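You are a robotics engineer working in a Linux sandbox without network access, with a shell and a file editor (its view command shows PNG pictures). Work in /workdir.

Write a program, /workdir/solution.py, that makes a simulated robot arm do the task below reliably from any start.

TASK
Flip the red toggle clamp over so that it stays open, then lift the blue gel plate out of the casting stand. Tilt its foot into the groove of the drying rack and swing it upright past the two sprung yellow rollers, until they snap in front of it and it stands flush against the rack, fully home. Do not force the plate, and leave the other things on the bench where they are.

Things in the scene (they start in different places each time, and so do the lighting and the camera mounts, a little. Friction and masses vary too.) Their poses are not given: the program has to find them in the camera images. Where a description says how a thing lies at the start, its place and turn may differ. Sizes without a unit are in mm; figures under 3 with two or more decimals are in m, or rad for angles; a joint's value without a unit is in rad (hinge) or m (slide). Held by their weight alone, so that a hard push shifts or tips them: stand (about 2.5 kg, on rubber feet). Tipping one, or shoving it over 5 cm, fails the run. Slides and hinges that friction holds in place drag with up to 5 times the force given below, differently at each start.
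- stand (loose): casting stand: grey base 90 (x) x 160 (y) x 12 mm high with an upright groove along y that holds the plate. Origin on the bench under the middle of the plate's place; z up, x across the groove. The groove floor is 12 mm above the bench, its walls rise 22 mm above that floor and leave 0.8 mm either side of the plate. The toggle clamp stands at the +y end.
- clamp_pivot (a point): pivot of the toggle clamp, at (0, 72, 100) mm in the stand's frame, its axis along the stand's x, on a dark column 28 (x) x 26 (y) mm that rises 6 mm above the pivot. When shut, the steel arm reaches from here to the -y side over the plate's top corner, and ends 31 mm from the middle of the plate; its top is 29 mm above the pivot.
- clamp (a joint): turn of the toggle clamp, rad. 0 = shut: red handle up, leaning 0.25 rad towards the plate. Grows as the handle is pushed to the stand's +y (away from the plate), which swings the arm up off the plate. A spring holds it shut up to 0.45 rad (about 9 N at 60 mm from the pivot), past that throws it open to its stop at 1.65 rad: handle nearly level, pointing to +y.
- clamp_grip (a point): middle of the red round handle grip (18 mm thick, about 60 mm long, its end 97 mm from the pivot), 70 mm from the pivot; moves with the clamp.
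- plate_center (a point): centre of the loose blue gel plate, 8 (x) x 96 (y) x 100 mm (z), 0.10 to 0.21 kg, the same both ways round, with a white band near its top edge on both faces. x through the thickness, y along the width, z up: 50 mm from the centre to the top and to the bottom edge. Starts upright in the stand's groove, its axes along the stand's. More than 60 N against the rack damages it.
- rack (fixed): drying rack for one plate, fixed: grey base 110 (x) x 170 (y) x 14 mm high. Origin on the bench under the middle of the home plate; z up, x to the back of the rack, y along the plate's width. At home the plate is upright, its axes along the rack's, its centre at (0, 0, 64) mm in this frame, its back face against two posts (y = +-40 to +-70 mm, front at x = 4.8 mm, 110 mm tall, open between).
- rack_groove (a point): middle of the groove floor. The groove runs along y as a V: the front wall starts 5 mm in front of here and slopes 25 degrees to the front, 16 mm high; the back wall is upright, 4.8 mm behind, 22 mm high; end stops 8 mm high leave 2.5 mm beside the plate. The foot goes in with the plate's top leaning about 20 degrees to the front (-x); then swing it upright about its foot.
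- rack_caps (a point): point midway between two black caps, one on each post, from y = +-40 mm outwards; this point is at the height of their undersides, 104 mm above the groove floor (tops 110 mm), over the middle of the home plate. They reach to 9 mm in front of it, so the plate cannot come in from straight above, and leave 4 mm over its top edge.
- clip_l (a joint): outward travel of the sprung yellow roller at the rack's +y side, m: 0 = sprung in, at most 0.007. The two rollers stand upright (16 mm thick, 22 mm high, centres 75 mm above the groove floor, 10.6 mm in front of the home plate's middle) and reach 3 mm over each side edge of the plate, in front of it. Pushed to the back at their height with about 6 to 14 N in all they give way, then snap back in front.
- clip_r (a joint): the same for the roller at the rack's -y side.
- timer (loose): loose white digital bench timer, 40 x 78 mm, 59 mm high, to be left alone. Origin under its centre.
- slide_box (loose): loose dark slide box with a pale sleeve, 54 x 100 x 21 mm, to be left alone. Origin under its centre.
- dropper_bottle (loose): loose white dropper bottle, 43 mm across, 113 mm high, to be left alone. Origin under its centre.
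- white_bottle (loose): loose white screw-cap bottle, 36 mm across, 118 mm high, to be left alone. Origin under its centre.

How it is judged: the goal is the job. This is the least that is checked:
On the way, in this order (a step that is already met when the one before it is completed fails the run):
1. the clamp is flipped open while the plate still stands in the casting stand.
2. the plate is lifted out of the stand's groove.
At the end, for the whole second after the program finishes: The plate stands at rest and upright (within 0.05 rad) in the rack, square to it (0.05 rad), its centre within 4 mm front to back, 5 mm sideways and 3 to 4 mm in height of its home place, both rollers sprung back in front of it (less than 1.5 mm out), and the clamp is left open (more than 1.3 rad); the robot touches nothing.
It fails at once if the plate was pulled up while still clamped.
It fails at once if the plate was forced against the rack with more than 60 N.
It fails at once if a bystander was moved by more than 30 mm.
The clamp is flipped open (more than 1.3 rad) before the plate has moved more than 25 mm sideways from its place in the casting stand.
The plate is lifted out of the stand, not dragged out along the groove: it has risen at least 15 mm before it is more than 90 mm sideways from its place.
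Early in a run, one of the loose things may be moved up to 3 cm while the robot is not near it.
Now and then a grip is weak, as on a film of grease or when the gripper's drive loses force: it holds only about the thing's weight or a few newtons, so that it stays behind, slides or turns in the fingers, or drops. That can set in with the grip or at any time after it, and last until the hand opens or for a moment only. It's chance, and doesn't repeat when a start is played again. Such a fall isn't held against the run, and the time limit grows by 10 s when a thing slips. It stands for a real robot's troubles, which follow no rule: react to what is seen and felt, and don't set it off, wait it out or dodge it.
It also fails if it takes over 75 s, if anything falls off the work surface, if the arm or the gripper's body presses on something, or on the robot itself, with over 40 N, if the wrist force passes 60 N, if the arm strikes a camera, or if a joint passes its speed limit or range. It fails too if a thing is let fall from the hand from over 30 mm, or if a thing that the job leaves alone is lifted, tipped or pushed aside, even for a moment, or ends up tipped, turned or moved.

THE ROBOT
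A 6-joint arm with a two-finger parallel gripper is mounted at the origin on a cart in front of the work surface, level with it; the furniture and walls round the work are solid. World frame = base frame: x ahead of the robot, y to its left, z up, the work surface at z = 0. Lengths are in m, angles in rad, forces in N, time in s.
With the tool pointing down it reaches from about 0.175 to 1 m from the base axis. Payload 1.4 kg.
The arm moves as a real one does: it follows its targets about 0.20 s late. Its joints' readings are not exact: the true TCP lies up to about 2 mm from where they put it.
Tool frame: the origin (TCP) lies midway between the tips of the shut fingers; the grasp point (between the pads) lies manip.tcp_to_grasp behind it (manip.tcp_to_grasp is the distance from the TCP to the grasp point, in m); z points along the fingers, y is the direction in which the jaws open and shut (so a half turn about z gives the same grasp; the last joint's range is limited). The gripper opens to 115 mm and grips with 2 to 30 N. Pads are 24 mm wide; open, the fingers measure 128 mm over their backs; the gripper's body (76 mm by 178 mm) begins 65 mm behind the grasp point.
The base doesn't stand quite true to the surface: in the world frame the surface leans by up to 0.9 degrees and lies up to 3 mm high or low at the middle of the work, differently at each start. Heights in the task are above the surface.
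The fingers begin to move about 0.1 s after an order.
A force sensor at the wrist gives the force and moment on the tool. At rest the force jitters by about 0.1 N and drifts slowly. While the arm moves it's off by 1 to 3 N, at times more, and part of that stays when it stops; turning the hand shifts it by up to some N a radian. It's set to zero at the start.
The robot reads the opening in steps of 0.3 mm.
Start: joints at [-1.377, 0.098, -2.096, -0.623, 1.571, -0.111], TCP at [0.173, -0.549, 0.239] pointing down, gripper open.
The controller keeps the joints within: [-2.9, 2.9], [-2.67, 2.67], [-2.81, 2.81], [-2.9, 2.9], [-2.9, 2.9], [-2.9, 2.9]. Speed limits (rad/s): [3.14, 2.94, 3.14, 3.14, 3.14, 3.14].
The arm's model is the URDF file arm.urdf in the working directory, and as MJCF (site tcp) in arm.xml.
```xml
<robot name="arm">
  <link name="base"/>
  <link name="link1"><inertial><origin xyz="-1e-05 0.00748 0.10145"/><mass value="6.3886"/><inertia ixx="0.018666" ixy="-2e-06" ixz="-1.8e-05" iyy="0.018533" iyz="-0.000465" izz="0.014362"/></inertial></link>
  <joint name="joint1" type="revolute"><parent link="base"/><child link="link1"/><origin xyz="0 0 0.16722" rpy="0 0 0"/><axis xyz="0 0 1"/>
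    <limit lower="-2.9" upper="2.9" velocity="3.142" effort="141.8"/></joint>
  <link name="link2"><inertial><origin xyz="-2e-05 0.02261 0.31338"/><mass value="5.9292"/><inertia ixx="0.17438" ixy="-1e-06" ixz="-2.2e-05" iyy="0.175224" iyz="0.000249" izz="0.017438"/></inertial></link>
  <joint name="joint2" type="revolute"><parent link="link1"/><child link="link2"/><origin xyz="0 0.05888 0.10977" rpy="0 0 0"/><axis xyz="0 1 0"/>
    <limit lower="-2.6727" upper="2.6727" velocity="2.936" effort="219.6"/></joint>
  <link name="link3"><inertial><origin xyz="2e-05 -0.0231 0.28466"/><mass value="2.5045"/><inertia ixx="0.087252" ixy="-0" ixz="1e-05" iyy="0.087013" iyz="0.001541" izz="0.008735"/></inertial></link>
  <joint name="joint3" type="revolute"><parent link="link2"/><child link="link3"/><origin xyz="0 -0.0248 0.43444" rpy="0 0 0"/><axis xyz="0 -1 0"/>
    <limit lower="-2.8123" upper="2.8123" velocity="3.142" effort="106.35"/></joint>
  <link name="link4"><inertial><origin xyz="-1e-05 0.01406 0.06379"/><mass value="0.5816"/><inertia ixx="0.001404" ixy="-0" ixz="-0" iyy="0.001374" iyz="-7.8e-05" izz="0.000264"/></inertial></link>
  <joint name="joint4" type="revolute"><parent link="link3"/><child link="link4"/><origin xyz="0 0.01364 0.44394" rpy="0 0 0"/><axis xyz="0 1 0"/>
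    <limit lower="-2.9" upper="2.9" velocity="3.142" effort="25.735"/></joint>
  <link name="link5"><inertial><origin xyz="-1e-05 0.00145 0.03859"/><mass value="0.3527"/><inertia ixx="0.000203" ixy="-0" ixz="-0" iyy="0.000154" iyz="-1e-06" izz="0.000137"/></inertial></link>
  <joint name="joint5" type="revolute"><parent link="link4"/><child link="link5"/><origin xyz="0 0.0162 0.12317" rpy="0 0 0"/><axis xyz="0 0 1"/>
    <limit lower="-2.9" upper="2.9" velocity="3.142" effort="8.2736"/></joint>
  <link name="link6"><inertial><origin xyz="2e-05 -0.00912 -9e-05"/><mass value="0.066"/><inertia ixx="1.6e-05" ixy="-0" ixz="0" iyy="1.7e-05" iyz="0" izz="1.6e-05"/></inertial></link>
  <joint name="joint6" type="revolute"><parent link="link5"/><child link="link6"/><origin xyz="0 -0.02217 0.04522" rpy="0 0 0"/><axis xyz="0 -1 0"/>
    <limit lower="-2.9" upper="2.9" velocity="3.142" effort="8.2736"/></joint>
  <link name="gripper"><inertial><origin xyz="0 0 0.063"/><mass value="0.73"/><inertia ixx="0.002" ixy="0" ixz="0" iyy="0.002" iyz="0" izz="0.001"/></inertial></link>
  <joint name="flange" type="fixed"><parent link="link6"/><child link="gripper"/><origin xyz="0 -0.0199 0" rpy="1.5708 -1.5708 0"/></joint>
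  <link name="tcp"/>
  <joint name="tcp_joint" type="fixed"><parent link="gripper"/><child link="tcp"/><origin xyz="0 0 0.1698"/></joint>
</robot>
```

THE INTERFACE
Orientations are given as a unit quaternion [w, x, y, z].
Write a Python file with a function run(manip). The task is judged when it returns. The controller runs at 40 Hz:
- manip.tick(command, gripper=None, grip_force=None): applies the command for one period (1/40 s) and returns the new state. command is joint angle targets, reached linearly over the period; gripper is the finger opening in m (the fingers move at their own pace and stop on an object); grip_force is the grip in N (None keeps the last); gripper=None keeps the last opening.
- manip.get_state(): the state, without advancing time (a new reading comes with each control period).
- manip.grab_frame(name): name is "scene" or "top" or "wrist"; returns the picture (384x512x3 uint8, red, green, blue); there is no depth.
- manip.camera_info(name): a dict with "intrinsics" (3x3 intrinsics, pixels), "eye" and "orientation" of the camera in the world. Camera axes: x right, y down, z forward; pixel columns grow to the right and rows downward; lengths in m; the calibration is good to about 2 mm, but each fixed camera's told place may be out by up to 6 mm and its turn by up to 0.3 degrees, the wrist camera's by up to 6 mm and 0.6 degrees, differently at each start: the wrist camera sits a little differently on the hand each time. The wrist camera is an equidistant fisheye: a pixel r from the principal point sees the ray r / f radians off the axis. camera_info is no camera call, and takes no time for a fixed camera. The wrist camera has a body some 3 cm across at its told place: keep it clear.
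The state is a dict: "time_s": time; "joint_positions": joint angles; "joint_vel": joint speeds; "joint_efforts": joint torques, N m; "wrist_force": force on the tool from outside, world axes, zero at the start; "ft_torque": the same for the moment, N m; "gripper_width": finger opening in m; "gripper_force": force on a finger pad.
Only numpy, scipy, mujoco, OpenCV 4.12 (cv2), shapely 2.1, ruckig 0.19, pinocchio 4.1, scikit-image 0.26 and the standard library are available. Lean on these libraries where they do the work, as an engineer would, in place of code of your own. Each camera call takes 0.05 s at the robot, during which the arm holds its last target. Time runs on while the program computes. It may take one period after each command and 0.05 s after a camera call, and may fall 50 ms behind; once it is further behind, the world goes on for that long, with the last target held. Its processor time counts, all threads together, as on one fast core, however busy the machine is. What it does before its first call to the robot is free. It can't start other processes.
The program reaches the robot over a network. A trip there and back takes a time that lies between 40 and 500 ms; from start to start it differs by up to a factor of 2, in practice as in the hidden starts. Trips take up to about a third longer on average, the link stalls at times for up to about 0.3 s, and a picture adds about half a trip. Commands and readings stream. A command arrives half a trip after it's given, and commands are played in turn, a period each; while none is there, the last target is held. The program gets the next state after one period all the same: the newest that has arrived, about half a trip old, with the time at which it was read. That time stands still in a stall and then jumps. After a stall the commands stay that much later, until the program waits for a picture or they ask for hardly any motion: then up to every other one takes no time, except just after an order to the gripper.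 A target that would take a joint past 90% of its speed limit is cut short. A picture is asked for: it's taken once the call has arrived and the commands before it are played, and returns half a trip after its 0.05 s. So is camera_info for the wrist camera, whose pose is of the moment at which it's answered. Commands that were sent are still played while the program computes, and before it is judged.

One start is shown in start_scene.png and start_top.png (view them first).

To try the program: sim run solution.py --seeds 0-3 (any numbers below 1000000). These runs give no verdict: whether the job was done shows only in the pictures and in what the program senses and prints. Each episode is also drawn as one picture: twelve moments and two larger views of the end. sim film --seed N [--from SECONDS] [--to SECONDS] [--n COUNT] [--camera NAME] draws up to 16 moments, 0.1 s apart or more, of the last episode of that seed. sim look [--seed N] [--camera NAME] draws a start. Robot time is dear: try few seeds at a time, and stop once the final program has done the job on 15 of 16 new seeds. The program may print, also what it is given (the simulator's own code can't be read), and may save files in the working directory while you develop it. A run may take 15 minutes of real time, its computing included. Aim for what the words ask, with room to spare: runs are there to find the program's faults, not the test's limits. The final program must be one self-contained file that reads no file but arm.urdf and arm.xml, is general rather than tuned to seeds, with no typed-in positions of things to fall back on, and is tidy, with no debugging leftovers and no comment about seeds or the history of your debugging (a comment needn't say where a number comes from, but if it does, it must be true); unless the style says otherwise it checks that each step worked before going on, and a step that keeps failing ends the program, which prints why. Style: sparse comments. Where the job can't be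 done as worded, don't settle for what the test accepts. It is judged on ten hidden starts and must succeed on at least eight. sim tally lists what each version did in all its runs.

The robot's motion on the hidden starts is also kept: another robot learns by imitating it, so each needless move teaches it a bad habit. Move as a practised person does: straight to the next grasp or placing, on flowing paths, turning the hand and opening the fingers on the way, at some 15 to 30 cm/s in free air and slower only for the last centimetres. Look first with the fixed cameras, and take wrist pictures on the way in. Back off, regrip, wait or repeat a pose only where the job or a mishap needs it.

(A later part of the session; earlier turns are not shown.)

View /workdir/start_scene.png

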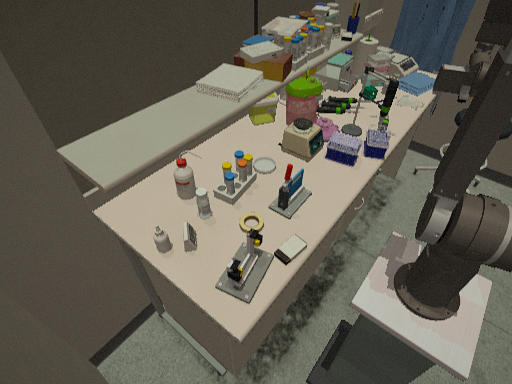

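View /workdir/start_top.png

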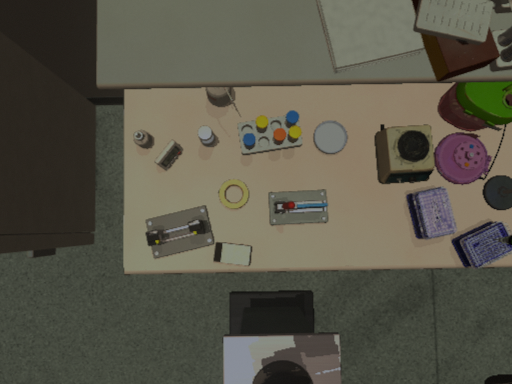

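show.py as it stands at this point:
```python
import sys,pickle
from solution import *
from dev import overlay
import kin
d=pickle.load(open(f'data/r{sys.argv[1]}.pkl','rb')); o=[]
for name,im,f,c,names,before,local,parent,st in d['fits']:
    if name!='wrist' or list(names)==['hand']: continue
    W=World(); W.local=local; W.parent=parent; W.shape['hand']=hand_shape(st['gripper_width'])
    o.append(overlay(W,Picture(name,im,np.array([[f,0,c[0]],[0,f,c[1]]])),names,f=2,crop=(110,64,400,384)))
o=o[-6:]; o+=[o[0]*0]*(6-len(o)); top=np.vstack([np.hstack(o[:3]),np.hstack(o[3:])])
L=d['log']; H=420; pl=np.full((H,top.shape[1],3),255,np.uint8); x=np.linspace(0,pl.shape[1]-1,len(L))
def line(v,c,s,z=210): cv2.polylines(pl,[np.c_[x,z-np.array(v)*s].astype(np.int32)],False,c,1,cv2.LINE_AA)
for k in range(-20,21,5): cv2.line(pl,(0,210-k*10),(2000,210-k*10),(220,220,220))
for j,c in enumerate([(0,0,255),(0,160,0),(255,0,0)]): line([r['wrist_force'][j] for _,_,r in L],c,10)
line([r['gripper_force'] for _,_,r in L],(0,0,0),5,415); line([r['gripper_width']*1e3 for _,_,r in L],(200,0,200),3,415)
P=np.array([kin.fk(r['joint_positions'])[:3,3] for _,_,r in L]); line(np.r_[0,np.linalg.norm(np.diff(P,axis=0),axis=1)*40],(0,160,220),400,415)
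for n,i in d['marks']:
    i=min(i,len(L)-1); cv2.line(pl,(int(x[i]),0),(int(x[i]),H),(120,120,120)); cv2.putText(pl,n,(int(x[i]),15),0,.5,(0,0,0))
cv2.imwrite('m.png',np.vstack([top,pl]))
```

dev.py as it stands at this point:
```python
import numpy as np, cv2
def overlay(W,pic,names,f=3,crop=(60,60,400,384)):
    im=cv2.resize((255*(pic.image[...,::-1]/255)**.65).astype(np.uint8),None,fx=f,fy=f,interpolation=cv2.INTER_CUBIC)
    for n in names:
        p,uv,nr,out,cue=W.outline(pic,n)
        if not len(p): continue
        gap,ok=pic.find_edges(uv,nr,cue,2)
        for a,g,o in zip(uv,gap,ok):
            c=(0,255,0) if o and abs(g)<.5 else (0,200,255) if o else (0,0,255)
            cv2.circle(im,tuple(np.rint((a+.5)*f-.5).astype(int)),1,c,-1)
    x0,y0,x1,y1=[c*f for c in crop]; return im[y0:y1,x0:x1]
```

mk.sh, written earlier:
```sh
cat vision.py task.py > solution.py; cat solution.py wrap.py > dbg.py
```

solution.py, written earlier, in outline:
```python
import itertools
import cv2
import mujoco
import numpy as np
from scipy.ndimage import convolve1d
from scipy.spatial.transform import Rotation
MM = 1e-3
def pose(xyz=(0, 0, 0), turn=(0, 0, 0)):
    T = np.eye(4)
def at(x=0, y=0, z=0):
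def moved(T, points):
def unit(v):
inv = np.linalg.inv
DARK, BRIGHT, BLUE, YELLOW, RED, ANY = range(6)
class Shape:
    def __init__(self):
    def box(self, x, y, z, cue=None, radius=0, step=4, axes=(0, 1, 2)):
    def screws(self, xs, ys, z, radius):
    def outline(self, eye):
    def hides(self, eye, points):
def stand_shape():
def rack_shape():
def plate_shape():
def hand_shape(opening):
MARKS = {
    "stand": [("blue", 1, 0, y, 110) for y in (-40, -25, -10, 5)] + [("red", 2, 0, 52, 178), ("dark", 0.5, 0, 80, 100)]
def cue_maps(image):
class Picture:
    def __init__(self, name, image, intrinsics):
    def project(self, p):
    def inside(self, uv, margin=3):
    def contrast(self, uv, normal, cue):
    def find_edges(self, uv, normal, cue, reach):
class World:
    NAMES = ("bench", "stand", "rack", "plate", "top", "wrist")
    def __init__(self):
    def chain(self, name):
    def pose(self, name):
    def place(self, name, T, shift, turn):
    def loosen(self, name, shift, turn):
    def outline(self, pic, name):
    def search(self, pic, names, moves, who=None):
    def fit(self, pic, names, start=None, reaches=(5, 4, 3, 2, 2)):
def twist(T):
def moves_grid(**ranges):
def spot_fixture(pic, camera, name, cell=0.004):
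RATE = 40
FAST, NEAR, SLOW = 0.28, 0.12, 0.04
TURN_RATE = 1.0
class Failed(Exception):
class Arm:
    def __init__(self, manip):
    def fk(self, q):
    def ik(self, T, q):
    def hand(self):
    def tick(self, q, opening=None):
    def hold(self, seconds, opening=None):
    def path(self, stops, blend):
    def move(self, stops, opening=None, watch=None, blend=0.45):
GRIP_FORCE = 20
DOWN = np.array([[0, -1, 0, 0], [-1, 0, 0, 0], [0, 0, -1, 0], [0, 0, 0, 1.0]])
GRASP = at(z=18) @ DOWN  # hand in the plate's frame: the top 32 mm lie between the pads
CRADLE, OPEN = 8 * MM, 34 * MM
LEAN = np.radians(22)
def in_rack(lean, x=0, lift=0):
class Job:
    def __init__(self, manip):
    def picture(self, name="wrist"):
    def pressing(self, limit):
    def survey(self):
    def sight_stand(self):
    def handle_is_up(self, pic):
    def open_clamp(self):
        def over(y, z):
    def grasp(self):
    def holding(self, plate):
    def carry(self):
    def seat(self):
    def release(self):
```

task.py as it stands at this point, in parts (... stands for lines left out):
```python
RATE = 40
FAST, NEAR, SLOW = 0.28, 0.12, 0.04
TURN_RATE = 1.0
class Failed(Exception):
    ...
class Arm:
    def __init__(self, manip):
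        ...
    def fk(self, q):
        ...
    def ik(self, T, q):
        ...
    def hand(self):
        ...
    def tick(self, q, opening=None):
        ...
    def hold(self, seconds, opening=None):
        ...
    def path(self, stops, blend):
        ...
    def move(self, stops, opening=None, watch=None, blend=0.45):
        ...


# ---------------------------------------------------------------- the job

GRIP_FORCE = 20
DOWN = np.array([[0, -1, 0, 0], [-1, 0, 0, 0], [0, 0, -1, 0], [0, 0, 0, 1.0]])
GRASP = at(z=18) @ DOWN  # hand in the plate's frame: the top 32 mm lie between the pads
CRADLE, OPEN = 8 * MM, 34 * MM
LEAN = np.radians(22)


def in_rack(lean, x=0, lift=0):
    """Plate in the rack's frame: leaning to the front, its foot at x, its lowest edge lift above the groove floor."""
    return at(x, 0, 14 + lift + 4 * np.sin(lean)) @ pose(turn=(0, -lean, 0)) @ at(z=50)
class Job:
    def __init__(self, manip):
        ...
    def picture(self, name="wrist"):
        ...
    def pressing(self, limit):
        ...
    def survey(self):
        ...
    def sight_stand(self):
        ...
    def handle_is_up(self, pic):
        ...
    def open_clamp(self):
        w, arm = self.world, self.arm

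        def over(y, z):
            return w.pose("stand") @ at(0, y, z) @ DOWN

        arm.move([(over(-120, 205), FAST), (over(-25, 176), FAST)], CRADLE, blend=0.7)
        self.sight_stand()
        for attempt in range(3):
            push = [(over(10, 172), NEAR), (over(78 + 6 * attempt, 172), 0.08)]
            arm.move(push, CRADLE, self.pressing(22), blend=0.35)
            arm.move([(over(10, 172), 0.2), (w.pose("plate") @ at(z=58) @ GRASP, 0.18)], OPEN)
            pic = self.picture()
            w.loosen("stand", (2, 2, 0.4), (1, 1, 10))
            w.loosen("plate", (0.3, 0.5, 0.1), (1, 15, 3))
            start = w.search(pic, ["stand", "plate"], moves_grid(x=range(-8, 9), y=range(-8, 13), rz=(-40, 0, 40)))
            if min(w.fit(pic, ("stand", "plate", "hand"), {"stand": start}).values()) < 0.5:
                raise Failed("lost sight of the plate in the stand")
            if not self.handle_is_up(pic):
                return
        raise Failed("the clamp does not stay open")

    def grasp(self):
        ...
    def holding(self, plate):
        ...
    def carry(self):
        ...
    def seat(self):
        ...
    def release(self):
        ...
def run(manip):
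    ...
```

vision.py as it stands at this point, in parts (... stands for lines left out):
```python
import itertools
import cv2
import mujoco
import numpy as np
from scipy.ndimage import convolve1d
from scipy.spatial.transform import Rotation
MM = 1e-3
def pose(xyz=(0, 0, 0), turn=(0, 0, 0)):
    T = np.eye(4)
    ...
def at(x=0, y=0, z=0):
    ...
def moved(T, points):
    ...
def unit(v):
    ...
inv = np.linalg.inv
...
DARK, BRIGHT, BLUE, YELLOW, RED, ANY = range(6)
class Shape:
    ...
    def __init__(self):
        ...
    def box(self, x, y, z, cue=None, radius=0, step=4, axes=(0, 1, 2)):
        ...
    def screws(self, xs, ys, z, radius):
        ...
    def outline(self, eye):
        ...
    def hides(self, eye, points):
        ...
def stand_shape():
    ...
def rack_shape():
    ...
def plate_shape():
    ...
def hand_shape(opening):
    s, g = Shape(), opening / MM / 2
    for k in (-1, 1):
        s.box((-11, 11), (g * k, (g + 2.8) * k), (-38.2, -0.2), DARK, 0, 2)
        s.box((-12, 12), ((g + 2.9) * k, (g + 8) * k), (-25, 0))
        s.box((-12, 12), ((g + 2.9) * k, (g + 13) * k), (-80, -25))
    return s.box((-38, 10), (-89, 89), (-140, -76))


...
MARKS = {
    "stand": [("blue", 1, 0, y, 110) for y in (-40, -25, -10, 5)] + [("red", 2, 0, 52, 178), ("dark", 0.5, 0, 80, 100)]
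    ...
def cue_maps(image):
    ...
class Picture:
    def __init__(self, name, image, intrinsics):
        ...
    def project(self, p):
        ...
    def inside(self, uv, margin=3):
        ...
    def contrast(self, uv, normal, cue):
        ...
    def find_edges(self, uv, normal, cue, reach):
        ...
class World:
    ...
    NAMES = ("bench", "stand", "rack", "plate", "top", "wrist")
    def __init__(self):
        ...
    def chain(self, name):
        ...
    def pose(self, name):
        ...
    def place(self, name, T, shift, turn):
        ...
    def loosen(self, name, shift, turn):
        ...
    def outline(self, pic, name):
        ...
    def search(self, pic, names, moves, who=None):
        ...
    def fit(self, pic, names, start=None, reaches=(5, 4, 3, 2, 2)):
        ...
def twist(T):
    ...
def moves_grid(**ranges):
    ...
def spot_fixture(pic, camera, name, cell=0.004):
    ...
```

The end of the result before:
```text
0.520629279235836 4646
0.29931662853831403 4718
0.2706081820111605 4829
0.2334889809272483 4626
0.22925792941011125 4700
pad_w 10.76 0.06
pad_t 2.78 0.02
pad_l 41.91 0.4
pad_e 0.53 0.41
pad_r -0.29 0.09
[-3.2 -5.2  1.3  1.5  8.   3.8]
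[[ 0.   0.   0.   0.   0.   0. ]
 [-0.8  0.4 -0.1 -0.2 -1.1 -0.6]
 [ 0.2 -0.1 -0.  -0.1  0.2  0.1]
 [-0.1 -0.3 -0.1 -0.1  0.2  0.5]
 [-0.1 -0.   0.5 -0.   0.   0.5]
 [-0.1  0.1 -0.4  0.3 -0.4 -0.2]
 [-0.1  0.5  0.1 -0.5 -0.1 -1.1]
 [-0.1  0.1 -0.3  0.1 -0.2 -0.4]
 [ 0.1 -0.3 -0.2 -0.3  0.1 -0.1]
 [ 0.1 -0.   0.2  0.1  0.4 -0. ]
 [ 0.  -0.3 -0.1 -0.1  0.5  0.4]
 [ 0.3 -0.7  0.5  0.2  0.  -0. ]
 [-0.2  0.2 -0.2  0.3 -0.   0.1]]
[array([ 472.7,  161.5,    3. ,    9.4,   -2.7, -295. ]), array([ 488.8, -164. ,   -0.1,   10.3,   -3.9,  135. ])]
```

```bash
cd /workdir; sed -i 's/s.box((-11, 11), (g \* k, (g + 2.8) \* k), (-38.2, -0.2), DARK, 0, 2)/s.box((-10.9, 10.9), (g * k, (g + 2.8) * k), (-41.8, -0.4), DARK, 0, 2)/' vision.py
python - <<'E'
s=open('task.py').read()
s=s.replace("push = [(over(10, 172), NEAR), (over(78 + 6 * attempt, 172), 0.08)]","push = [(over(14, 171), NEAR), (over(50, 176), 0.07), (over(78 + 6 * attempt, 174), 0.08)]")
s=s.replace("8 * MM, 34 * MM","5 * MM, 34 * MM")
open('task.py','w').write(s)
E
sh mk.sh; sim run dbg.py --seeds 1-6
```

```text
seed 1: ran (17.32 s, 0.48 s of it while the program computed)
  peaks (forces smoothed over 0.04 s; joint_speed as a share of its limit): {'wrist_N': 7.35, 'joint_speed': 0.35}
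  printed:
    0.0 fit stand=0.99 plate=0.82 rack=0.76 dstand[ -0.1   1.4   0.9 -33.2] drack[ 0.8  1.7  1.7 19. ] [array([ 495.5, -158.7,  266.8]), array([504.9, 209.7, -56. ])]
    0.0 >open_clamp
    3.2 fit hand=0.82
    3.2 fit stand=0.97 plate=0.99 hand=0.82 dstand[ 1.2 -8.4 -4.6 -3. ]
    6.1 fit stand=0.98 plate=1.00 hand=0.89 dstand[ 0.7 -0.4 -0.6  1.1]
    6.1 >grasp
    7.7 >carry
    11.5 fit rack=0.88 plate=0.97 hand=0.85 inhand[-0.1  0.3 -1.  -8.5 -0.9 -0.2] inrack[ -50.4    6.3   43.    -6.6 -386.    -0.4] drack[ 5.1 -5.8 -1.5 -1.9]
    11.5 >seat
    14.2 fit rack=0.77 plate=0.94 hand=0.85 inhand[-0.4  0.2 -1.2 -9.2  4.3  0.6] inrack[ 1.   0.1 -0.2  0.   3.4  1.2] drack[-2.6 -0.2 -0.3 -0.1]
    14.2 >release
    15.7 fit rack=0.84 plate=0.98 hand=0.83 inrack[ 1.1 -0.3 -0.  -3.7  0.7 -0.1] drack[-0.3  0.1 -0.7 -0.3]
    tag 22532
seed 2: ran (18.15 s, 0.55 s of it while the program computed)
  peaks (forces smoothed over 0.04 s; joint_speed as a share of its limit): {'wrist_N': 12.31, 'joint_speed': 0.39}
  printed:
    0.0 fit stand=0.98 plate=0.85 rack=0.73 dstand[ -0.2   0.1   2.3 -21.7] drack[ 1.2  1.6  1.2 33.7] [array([ 507.8,  276.1, -246.7]), array([ 537.6,  -58.8, -266.3])]
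    0.0 >open_clamp
    4.4 fit hand=0.81
    4.4 fit stand=0.97 plate=0.99 hand=0.80 dstand[-3.5 -2.4 -4.4 -7.3]
    7.3 fit stand=0.98 plate=1.00 hand=0.88 dstand[-0.5 -0.4 -0.9  0.8]
    7.3 >grasp
    8.9 >carry
    12.5 fit rack=0.83 plate=0.98 hand=0.93 inhand[-0.1  0.  -1.6  8.9 -1.5 -0.3] inrack[ -44.8    1.8   42.5    4.8 -378.7   10.6] drack[-0.6 -0.8 -2.7 -7.3]
    12.5 >seat
    15.0 fit rack=0.46 plate=0.90 hand=0.90 inhand[-0.2  0.  -1.7  9.1  1.6  1.2] inrack[-0.5 -0.3 -0.4 -0.5  5.7  0.4] drack[-1.3  0.4 -0.4  1.3]
    15.0 >release
    16.6 fit rack=0.91 plate=1.00 hand=0.87 inrack[  1.   -0.8  -0.2 -10.9   1.9  -1.2] drack[-1.7  0.1 -1.  -0.6]
    tag 81304
seed 3: ran (17.17 s, 0.57 s of it while the program computed)
  peaks (forces smoothed over 0.04 s; joint_speed as a share of its limit): {'wrist_N': 9.31, 'joint_speed': 0.33}
  printed:
    0.0 fit stand=0.97 plate=0.85 rack=0.76 dstand[ -0.3  -0.9   2.  -22.6] drack[-1.6 -3.9  3.5 21.3] [array([ 511.7, -117. ,   52.4]), array([ 501.5,  220.6, -203.7])]
    0.0 >open_clamp
    3.2 fit hand=0.79
    3.2 fit stand=0.98 plate=1.00 hand=0.80 dstand[  3.1   2.9  -8.2 -10.9]
    6.1 fit stand=0.99 plate=1.00 hand=0.91 dstand[ 0.8  1.3 -1.9  4.8]
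    6.1 >grasp
    7.7 >carry
    11.4 fit rack=0.84 plate=0.96 hand=0.91 inhand[-0.2 -0.6 -1.6 -3.2  0.2  0.4] inrack[ -47.5   -5.8   44.3    0.9 -373.7    4.1] drack[ 3.   5.2 -3.  -5.2]
    11.4 >seat
    14.0 fit rack=0.74 plate=0.87 hand=0.86 inhand[-0.4 -0.7 -1.7 -4.3  6.2  2.1] inrack[ 1.1  0.1 -0.1  0.4  5.6  1.5] drack[-3.  -0.5 -0.4  1.1]
    14.0 >release
    15.6 fit rack=0.86 plate=0.98 hand=0.88 inrack[ 1.1 -0.4 -0.1 -4.6  1.3  1.3] drack[-0.4 -0.   0.2 -0.9]
    tag 96854
seed 4: ran (18.57 s, 0.57 s of it while the program computed)
  peaks (forces smoothed over 0.04 s; joint_speed as a share of its limit): {'wrist_N': 15.2, 'joint_speed': 0.41}
  printed:
    0.0 fit stand=0.99 plate=0.84 rack=0.77 dstand[-0.2  1.2  1.2 31.7] drack[-0.5 -0.5  2.6 25.5] [array([ 532.2,  257.2, -268.3]), array([ 507.4,  -96.4, -199.5])]
    0.0 >open_clamp
    4.3 fit hand=0.87
    4.3 fit stand=0.96 plate=0.99 hand=0.81 dstand[ 5.2  2.5 -3.5 10.8]
    7.4 fit stand=0.97 plate=1.00 hand=0.87 dstand[-0.6 -1.5  0.2 -0.3]
    7.4 >grasp
    9.0 >carry
    12.7 fit rack=0.81 plate=0.96 hand=0.94 inhand[-0.1 -0.6 -1.4  6.7 -1.2 -0.8] inrack[ -54.     2.3   41.3    4.4 -383.2    1.7] drack[ 9.3 -2.7  0.  -0.4]
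    12.7 >seat
    15.3 fit rack=0.79 plate=0.88 hand=0.91 inhand[-0.3 -0.8 -1.5  6.7  3.4  0. ] inrack[ 1.2 -0.1  0.   1.6  5.4  0.8] drack[-3.  -0.  -0.7 -0.1]
    15.3 >release
    17.0 fit rack=0.82 plate=0.98 hand=0.88 inrack[ 1.3 -0.8 -0.3 -4.8  4.6  0.7] drack[-0.8  0.1 -0.5 -0.9]
    tag 78825
seed 5: ran (16.98 s, 0.5 s of it while the program computed)
  peaks (forces smoothed over 0.04 s; joint_speed as a share of its limit): {'wrist_N': 12.4, 'joint_speed': 0.4}
  printed:
    0.0 fit stand=0.95 plate=0.81 rack=0.79 dstand[ 0.3  0.2  0.8 19. ] drack[ 0.2 -1.6  2.5 20.5] [array([ 428.3, -239.8, -131. ]), array([ 479.7,  122.4, -279.5])]
    0.0 >open_clamp
    2.8 fit hand=0.82
    2.8 fit stand=0.99 plate=1.00 hand=0.78 dstand[ 2.7 -2.8 -8.5 -7.9]
    5.8 fit stand=0.97 plate=1.00 hand=0.88 dstand[ 0.7 -0.3 -1.3  2.5]
    5.8 >grasp
    7.4 >carry
    11.2 fit rack=0.89 plate=0.97 hand=0.85 inhand[-0.2  0.4 -1.3  0.8 -1.  -0.5] inrack[ -46.8    3.6   41.4   -0.1 -384.3    2.1] drack[ 1.5 -2.2 -0.2 -1.9]
    11.2 >seat
    13.8 fit rack=0.83 plate=0.88 hand=0.91 inhand[-0.2  0.4 -1.5  1.1  1.   1.3] inrack[ 1.1 -0.3  0.1  0.8  1.5  1. ] drack[-2.9  0.1 -0.6  2. ]
    13.8 >release
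    15.4 fit rack=0.92 plate=1.00 hand=0.89 inrack[ 1.1 -0.4 -0.1 -2.4 -1.8  0.9] drack[-0.1  0.1 -0.7  0.5]
    tag 46447
seed 6: ran (18.21 s, 0.5 s of it while the program computed)
  peaks (forces smoothed over 0.04 s; joint_speed as a share of its limit): {'wrist_N': 11.85, 'joint_speed': 0.45}
  printed:
    0.0 fit stand=1.00 plate=0.85 rack=0.75 dstand[1.3 0.  2.9 5.3] drack[ 1.7  2.6  3.5 52.4] [array([441.3, 251.9, -69.7]), array([478. , -85.7, -97.6])]
    0.0 >open_clamp
    4.1 fit hand=0.80
    4.1 fit stand=0.94 plate=0.98 hand=0.84 dstand[ -0.5   4.6  -2.5 -13.2]
    7.1 fit stand=0.99 plate=1.00 hand=0.89 dstand[-0.4 -1.1 -1.4  3.4]
    7.1 >grasp
    8.7 >carry
    12.2 fit rack=0.86 plate=0.98 hand=0.89 inhand[-0.  -0.6 -0.9  4.8 -1.3  0.2] inrack[ -45.6   -1.7   42.     3.5 -384.3    9.5] drack[ 0.4  0.8 -0.7 -7.9]
    12.2 >seat
    14.9 fit rack=0.80 plate=0.93 hand=0.91 inhand[-0.3 -0.7 -1.   4.2  5.5  1.8] inrack[ 1.1 -0.2  0.1 -0.1  5.1  0.4] drack[-3.3  0.2 -0.7  1. ]
    14.9 >release
    16.7 fit rack=0.91 plate=0.96 hand=0.90 inrack[ 1.1 -0.9 -0.3 -6.6  0.8 -1.2] drack[-0.4 -0.  -1.1 -0.7]
    tag 36678
seed 1 drawn, picture: /workdir/pics/film_9_1.png
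seed 2 drawn, picture: /workdir/pics/film_9_2.png
seed 3 drawn, picture: /workdir/pics/film_9_3.png
seed 4 drawn, picture: /workdir/pics/film_9_4.png
seed 5 drawn, picture: /workdir/pics/film_9_5.png
seed 6 drawn, picture: /workdir/pics/film_9_6.png
6 run
```

```bash
cd /workdir; cat > an.py <<'E'
import sys,pickle,kin
from solution import *
np.set_printoptions(precision=1,suppress=True,linewidth=170)
for tag in sys.argv[1:]:
  d=pickle.load(open(f'data/r{tag}.pkl','rb')); ref={}; L=d['log']; ts=np.array([r['time_s'] for _,_,r in L]); print(tag)
  for name,im,f,c,names,before,local,parent,st in d['fits']:
    if name!='wrist' or list(names)==['hand']: continue
    n=names[0]; W=World(); W.local=dict(local); W.parent=parent; W.shape['hand']=hand_shape(st['gripper_width']); W.cov*=1e-12
    W.local['wrist']=d['fits'][-1][6]['wrist']
    W.loosen(n,10,50); W.loosen('plate',1,5); pic=Picture(name,im,np.array([[f,0,c[0]],[0,f,c[1]]])); sh=W.fit(pic,[n],None,(5,4,3,2,2,2))
    ref.setdefault(n,W.pose(n)); i=np.searchsorted(ts,st['time_s'],'right')-1
    print(n,round(sh[n],2),twist(inv(ref[n])@W.pose(n))*1e3,'vel',np.abs(st['joint_vel']).max().round(3),'cmd-err',twist(inv(kin.fk(L[i][0]))@local['hand'])*1e3,'cam',twist(inv(d['fits'][0][6]['wrist'])@local['wrist'])*1e3)
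E
python an.py 22532 81304 78825 36678; python show.py 81304
```

View /workdir/m.png

```text
22532
stand 0.97 [ 0. -0.  0.  0. -0. -0.] vel 0.006 cmd-err [ 1.2 -0.1 -0.4  0.3  0.4  0.8] cam [ 4.2 -6.7  4.1 -1.   0.8  3.9]
stand 0.99 [ 0.5 -1.3  1.2 -4.9 -1.6 -0.4] vel 0.009 cmd-err [-0.3 -0.3 -1.3  1.2  0.9 -0.5] cam [ 4.  -6.4  5.2 -1.4  0.9  3.4]
rack 0.88 [ 0.  0. -0.  0.  0. -0.] vel 0.019 cmd-err [-0.2 -1.8 -2.   2.9 -1.5  0.9] cam [ 3.9 -5.9  5.   2.2  1.3  1.9]
rack 0.79 [-2.6 -0.2 -0.9 -3.2  6.2 -1. ] vel 0.025 cmd-err [ 0.   1.6  1.3 -1.6  0.2 -0.2] cam [ 3.8 -6.1  4.7  1.9  2.1  1.6]
rack 0.84 [-2.9 -0.3 -1.1 -5.2  5.3 -2. ] vel 0.01 cmd-err [ 0.3  0.5  1.9 -2.2  0.7  0.2] cam [ 3.8 -6.   4.9  1.4  1.8  1.5]
81304
stand 0.97 [0. 0. 0. 0. 0. 0.] vel 0.01 cmd-err [ 1.   0.  -0.9  1.  -0.7  0.8] cam [-0.  -7.4  2.4  2.1 -6.2 -1. ]
stand 0.98 [-0.2 -0.3 -0.1  6.6  4.2 -0.4] vel 0.007 cmd-err [-0.8 -0.2 -0.7  0.2 -0.2 -0.4] cam [-0.3 -6.8  2.8  5.1 -4.6 -1.6]
rack 0.84 [ 0.  0.  0. -0. -0. -0.] vel 0.036 cmd-err [-0.7 -0.9 -1.1 -2.6 -0.5 -0.8] cam [-0.7 -7.   2.7  4.3 -2.9 -4.7]
rack 0.85 [-3.3  0.1 -1.4 -3.   8.4  0.3] vel 0.017 cmd-err [-0.1  2.2  1.7 -3.1  0.2 -0.2] cam [-0.8 -7.3  2.6  2.8 -2.4 -5.1]
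rack 0.91 [-3.5  0.  -1.6 -4.  10.4 -0.8] vel 0.014 cmd-err [ 0.1  0.6  1.8 -2.1  0.1  0.1] cam [-0.6 -7.4  2.9  1.8 -3.7 -5.8]
78825
stand 0.96 [ 0. -0. -0.  0.  0. -0.] vel 0.009 cmd-err [ 1.1 -0.1 -0.9  1.  -0.6  0.8] cam [ 0.1 -0.7  1.8 -0.5 -2.5  5.8]
stand 0.98 [-0.3 -0.6 -0.2 10.1  5.2  1.3] vel 0.009 cmd-err [-0.8 -0.2 -0.5  0.1 -0.1 -0.6] cam [ 0.3 -0.7  1.1  1.6 -2.6  7.6]
rack 0.81 [ 0. -0.  0.  0.  0. -0.] vel 0.02 cmd-err [-0.1 -1.9 -1.9  3.2  0.5 -0.6] cam [ 0.1 -0.4  1.   3.9 -1.7  5.9]
rack 0.8 [-2.8  0.1 -1.5 -3.6  5.5 -2.5] vel 0.015 cmd-err [-0.2  2.   1.6 -2.7 -0.1  0. ] cam [-0.  -0.7  0.6  3.4 -0.2  5.1]
rack 0.87 [-3.8 -0.  -1.6 -3.2 13.4 -4.4] vel 0.023 cmd-err [-0.3  0.3  1.6 -0.2  0.  -0.5] cam [ 0.1 -0.7  0.8  2.8 -1.1  5.2]
36678
stand 0.96 [-0. -0.  0. -0. -0.  0.] vel 0.01 cmd-err [ 1.8 -0.  -0.8  0.8 -0.2  0.6] cam [-1.9 -4.4  8.3  5.5  1.6  4.5]
stand 0.99 [-0.3 -1.1 -0.5  4.3  4.4  0.8] vel 0.01 cmd-err [-0.7 -0.4 -0.9  0.6 -0.4 -0.3] cam [-2.2 -3.7  9.   8.7  2.2  3.7]
rack 0.86 [ 0. -0.  0. -0. -0.  0.] vel 0.021 cmd-err [ 0.1 -1.6 -1.7  1.8  1.  -0.5] cam [-2.3 -4.   9.   6.9  2.8  2. ]
rack 0.86 [-3.4  0.2 -1.7 -1.9  9.   0.4] vel 0.028 cmd-err [-0.1  2.2  1.5 -2.3 -0.1  0.2] cam [-2.4 -4.2  8.7  5.9  3.7  1.3]
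rack 0.9 [-3.7  0.1 -2.3 -0.3 10.5 -1.8] vel 0.01 cmd-err [-0.3  0.6  1.7 -1.8 -0.3 -0.3] cam [-2.4 -4.2  8.9  5.3  3.3  1.4]
```

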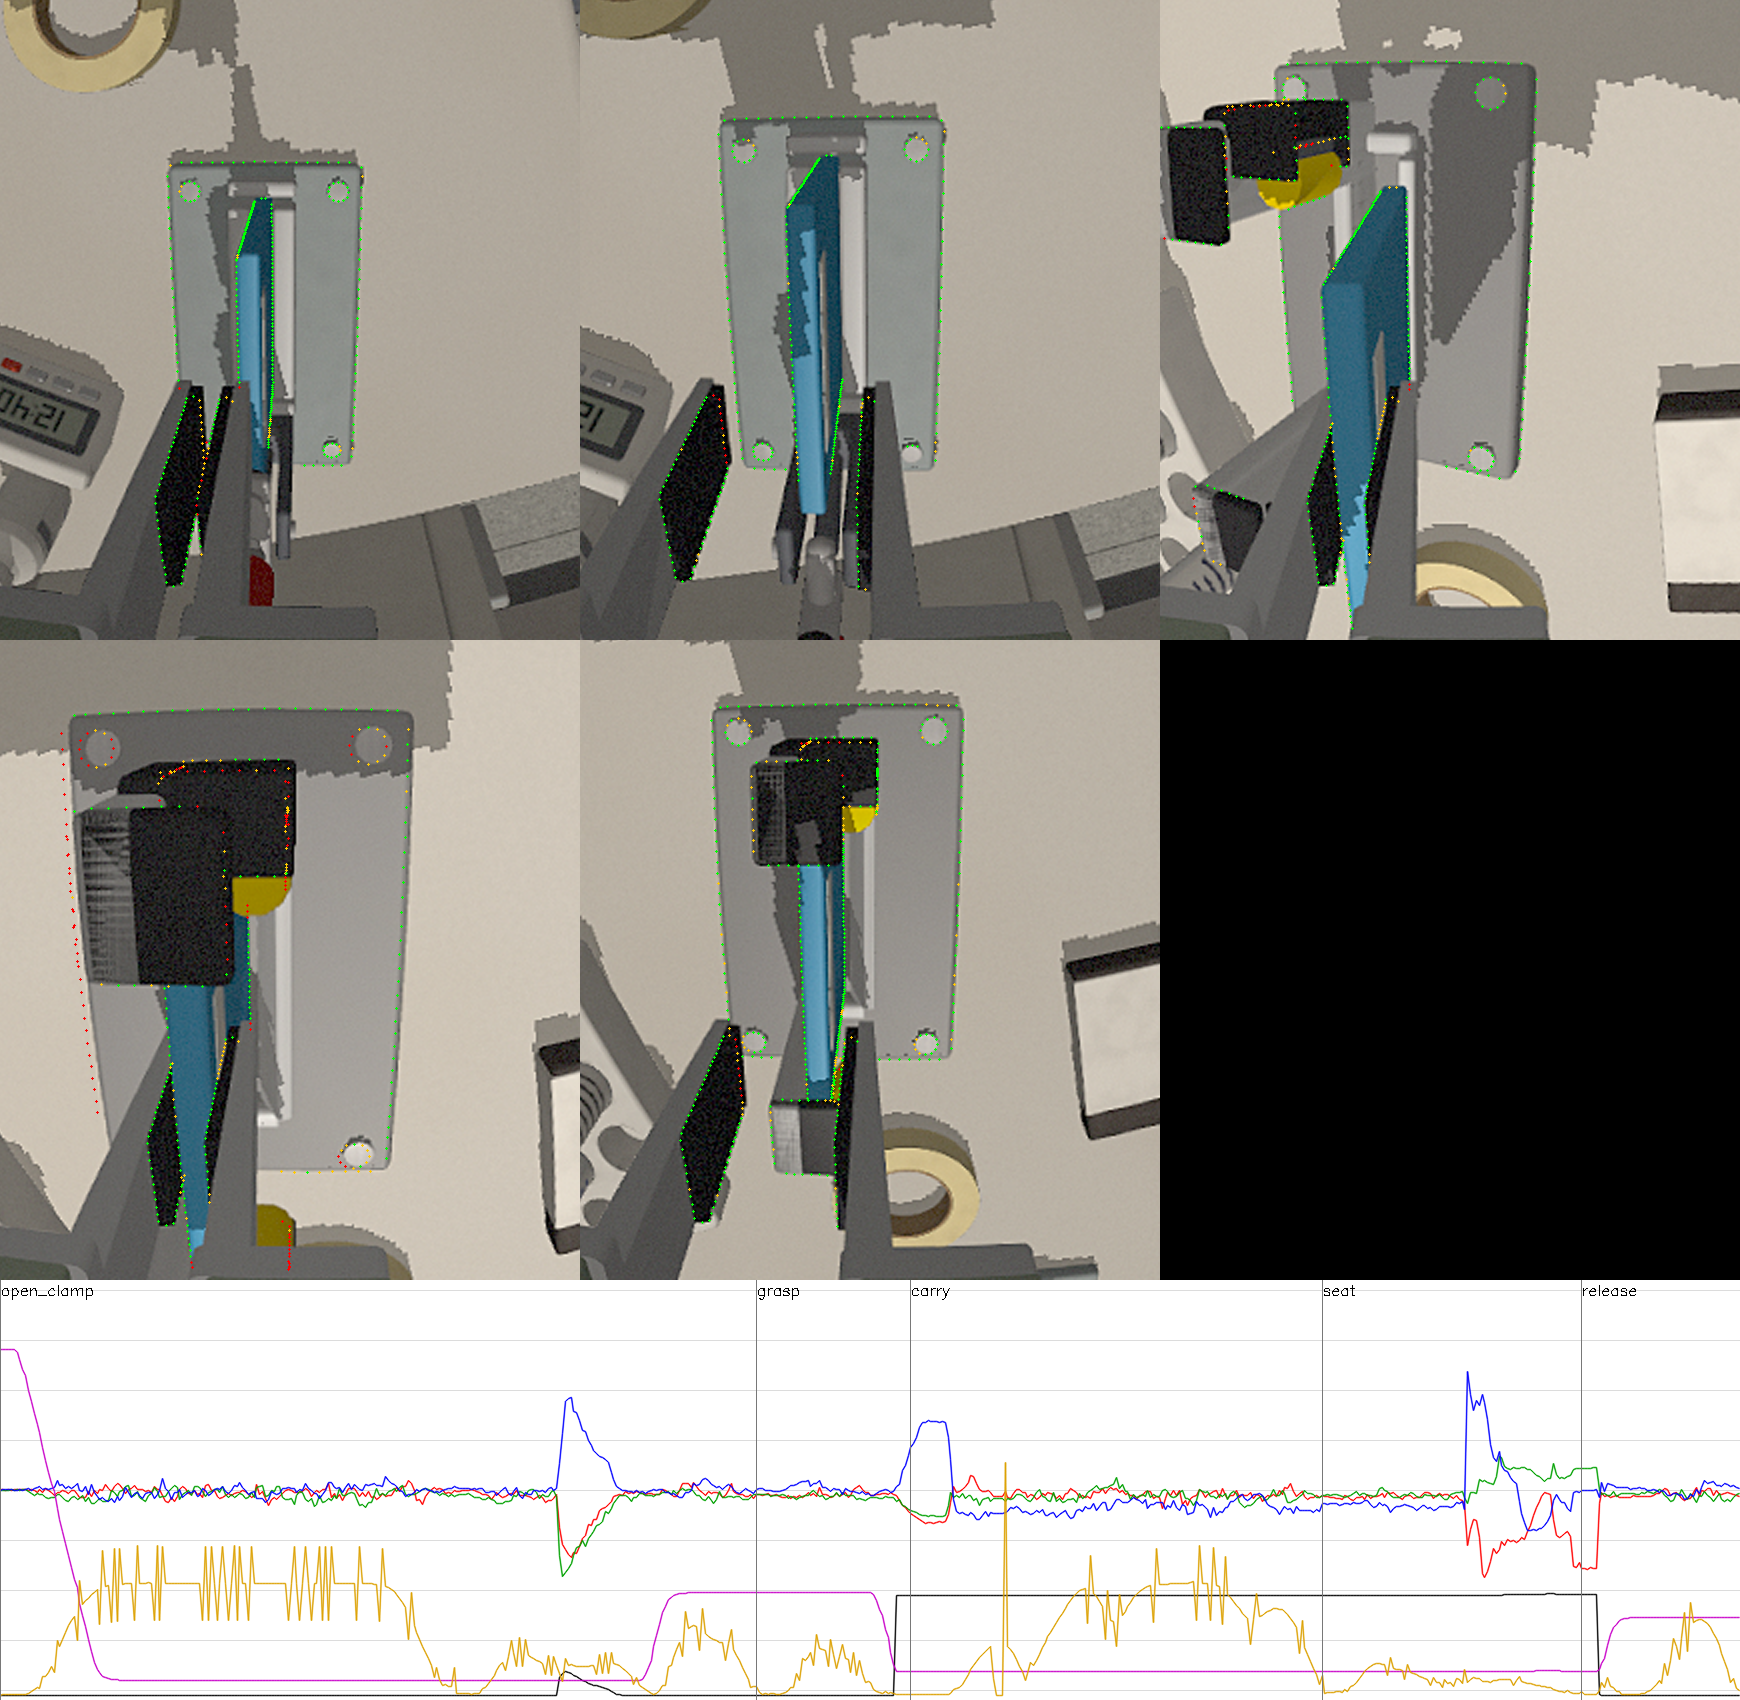

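```bash
cd /workdir; cat > an2.py <<'E'
import sys,pickle,kin
from solution import *
np.set_printoptions(precision=1,suppress=True,linewidth=170)
S=pickle.load(open('data/survey.pkl','rb')); X=S['X']@pose(np.array([-3.2,-5.2,1.3])*MM,np.array([1.5,8,3.8])*MM)
ref=dict(stand=pose((.4727,.1615,.003),(.0094,-.0027,-.295)),rack=pose((.4888,-.164,-.0001),(.0103,-.0039,.135)))
d=pickle.load(open(f'data/r28422.pkl','rb'));L=d['log']; ts=np.array([r['time_s'] for _,_,r in L])
for name,im,f,c,names,before,local,parent,st in d['fits']:
    if name!='wrist' or list(names)==['hand']: continue
    n=names[0]; W=World(); W.local=dict(local); W.parent=parent; W.shape['hand']=hand_shape(st['gripper_width']); W.cov*=1e-12
    pic=Picture(name,im,np.array([[f,0,c[0]],[0,f,c[1]]]))
    W.local['wrist']=X; W.loosen(n,10,50);  sh=W.fit(pic,[n],None,(8,5,4,3,2,2,2))
    r=twist(inv(ref[n])@W.pose(n))*1e3
    W.loosen('wrist',4,7); W.fit(pic,['hand'])
    print(n,round(sh[n],2),r,'cam',twist(inv(X)@W.local['wrist'])*1e3, 'run cam',twist(inv(X)@local['wrist'])*1e3)
    i=np.searchsorted(ts,st['time_s'],'right')-1
    print('   ',round(st['time_s'],3),local['hand'][:3,3]*1e3,[(round(L[k][2]['time_s'],3),(kin.fk(L[k][2]['joint_positions'])[:3,3]*1e3).round(1).tolist()) for k in range(i-3,min(i+8,len(L)),3)])
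E
python an2.py
```

```text
stand 0.97 [ 0.2  0.6  0.3  0.2 -4.5  0.5] cam [ 0.4 -1.4  4.9  0.2 -3.6 -0.8] run cam [ 0.4 -0.4  1.5  1.8 -2.9 -1.8]
    4.075 [468.8 134.7 179.4] [(3.742, [467.0, 131.3, 179.9]), (3.825, [468.0, 133.5, 179.5]), (4.15, [469.1, 135.3, 179.0]), (4.217, [469.1, 135.4, 178.9])]
stand 0.99 [0.1 0.2 0.3 4.1 6.7 2.4] cam [ 0.4 -0.1 -0.4 -0.3 -1.6  2.1] run cam [ 0.5 -0.4  1.1  2.6 -3.2 -1.3]
    6.892 [473.2 161.7 140.8] [(6.6, [472.4, 162.3, 142.5]), (6.667, [472.5, 161.8, 140.8]), (6.975, [472.9, 161.5, 140.6]), (7.05, [472.9, 161.4, 140.4])]
rack 0.8 [ 0.4 -0.2  0.8 -1.9 -4.1  0.3] cam [ 0.7 -1.6  4.4  1.5 -4.9  0.5] run cam [ 0.2 -0.4  1.   2.1 -1.1 -0.8]
    12.142 [ 441.5 -172.5  122.6] [(11.8, [440.4, -172.1, 124.1]), (11.875, [440.8, -172.1, 122.3]), (12.225, [441.2, -172.4, 121.7]), (12.3, [441.0, -172.3, 121.1])]
rack 0.82 [-0.6  0.2 -0.2 -1.5  1.1 -1.5] cam [ 0.7 -1.7  4.3  1.5 -4.7 -0.3] run cam [ 0.1 -0.5  0.6  1.9 -0.3 -0.8]
    14.575 [ 489.2 -165.1   82.7] [(14.3, [488.8, -165.2, 82.7]), (14.375, [489.1, -165.1, 82.7]), (14.658, [489.2, -165.1, 82.8]), (14.733, [489.2, -165.1, 82.7])]
rack 0.89 [-1.   0.4 -0.5 -1.   3.  -3.3] cam [ 0.6 -0.4 -0.  -0.9 -4.  -1.6] run cam [ 0.2 -0.5  0.7  1.9 -1.  -1.1]
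    16.2 [ 487.6 -165.3  169.2] [(15.908, [489.3, -165.5, 168.1]), (15.983, [488.7, -165.5, 169.8])]
```

```bash
cd /workdir; cat > an3.py <<'E'
import sys,pickle,kin
from solution import *
from dev import overlay
np.set_printoptions(precision=1,suppress=True,linewidth=170)
S=pickle.load(open('data/survey.pkl','rb')); X=S['X']@pose(np.array([-3.2,-5.2,1.3])*MM,np.array([1.5,8,3.8])*MM)
for i,(im,st) in enumerate(S['out']):
    W=World(); W.shape={'hand':hand_shape(st['gripper_width'])}; W.place('wrist',X,4,7)
    pic=Picture('wrist',im,S['info']['wrist']['intrinsics']); sh=W.fit(pic,['hand']); k=W.index['wrist']
    print(i,round(st['gripper_width'],3),round(sh['hand'],2),twist(X@inv(W.local['wrist']))*1e3,np.sqrt(np.diag(W.cov)[k])*1e3)
    if i==0: cv2.imwrite('z1.png',overlay(W,pic,['hand'],f=4,crop=(40,240,400,384)))
E
python an3.py
```

View /workdir/z1.png

```text
0 0.115 0.86 [ 0.  -0.  -0.2 -1.  -0.5 -1.8] [0.8 0.7 0.4 5.  4.  3. ]
1 0.008 0.9 [ 0.1  0.1 -5.1 -4.5  0.4 -0.6] [0.6 1.  1.  6.3 3.5 4.1]
2 0.008 0.89 [-0.3 -0.  -4.9 -1.6 -1.5 -1.3] [0.6 1.  1.  6.3 3.6 4.2]
3 0.035 0.93 [-0.  -0.  -0.2 -0.9 -0.4 -1.7] [0.5 0.9 0.6 6.  3.2 4.1]
4 0.035 0.9 [-0.  -0.   0.3 -0.9 -0.4 -1.3] [0.5 0.9 0.6 6.1 3.2 4.3]
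5 0.035 0.94 [-0.  -0.  -0.  -0.8 -0.2 -0.9] [0.5 0.9 0.6 6.  3.2 4.1]
6 0.035 0.93 [ 0.1  0.1 -0.2 -1.5 -0.5 -1.7] [0.5 0.9 0.6 6.  3.2 4.1]
7 0.035 0.93 [-0.   0.  -0.1 -0.7 -0.5 -1.6] [0.5 0.9 0.6 6.  3.2 4.1]
8 0.008 0.86 [-0.3  0.  -4.7 -4.2 -0.7 -1.7] [0.6 1.  1.  6.3 3.5 4.2]
9 0.008 0.81 [-0.2  0.1 -4.7 -4.2 -0.4 -2.3] [0.6 1.  1.1 6.4 3.7 4.5]
10 0.008 0.88 [ 0.2  0.1 -5.2 -3.8 -0.4 -0.2] [0.6 1.  1.  6.4 3.5 4.2]
11 0.008 0.88 [-0.1  0.1 -5.  -3.8 -0.6 -1. ] [0.6 1.  1.1 6.5 3.5 4.3]
12 0.02 0.88 [-0.7 -0.1  0.9 -4.3  0.9 -1.6] [0.6 1.  0.9 6.3 3.5 4.5]
```

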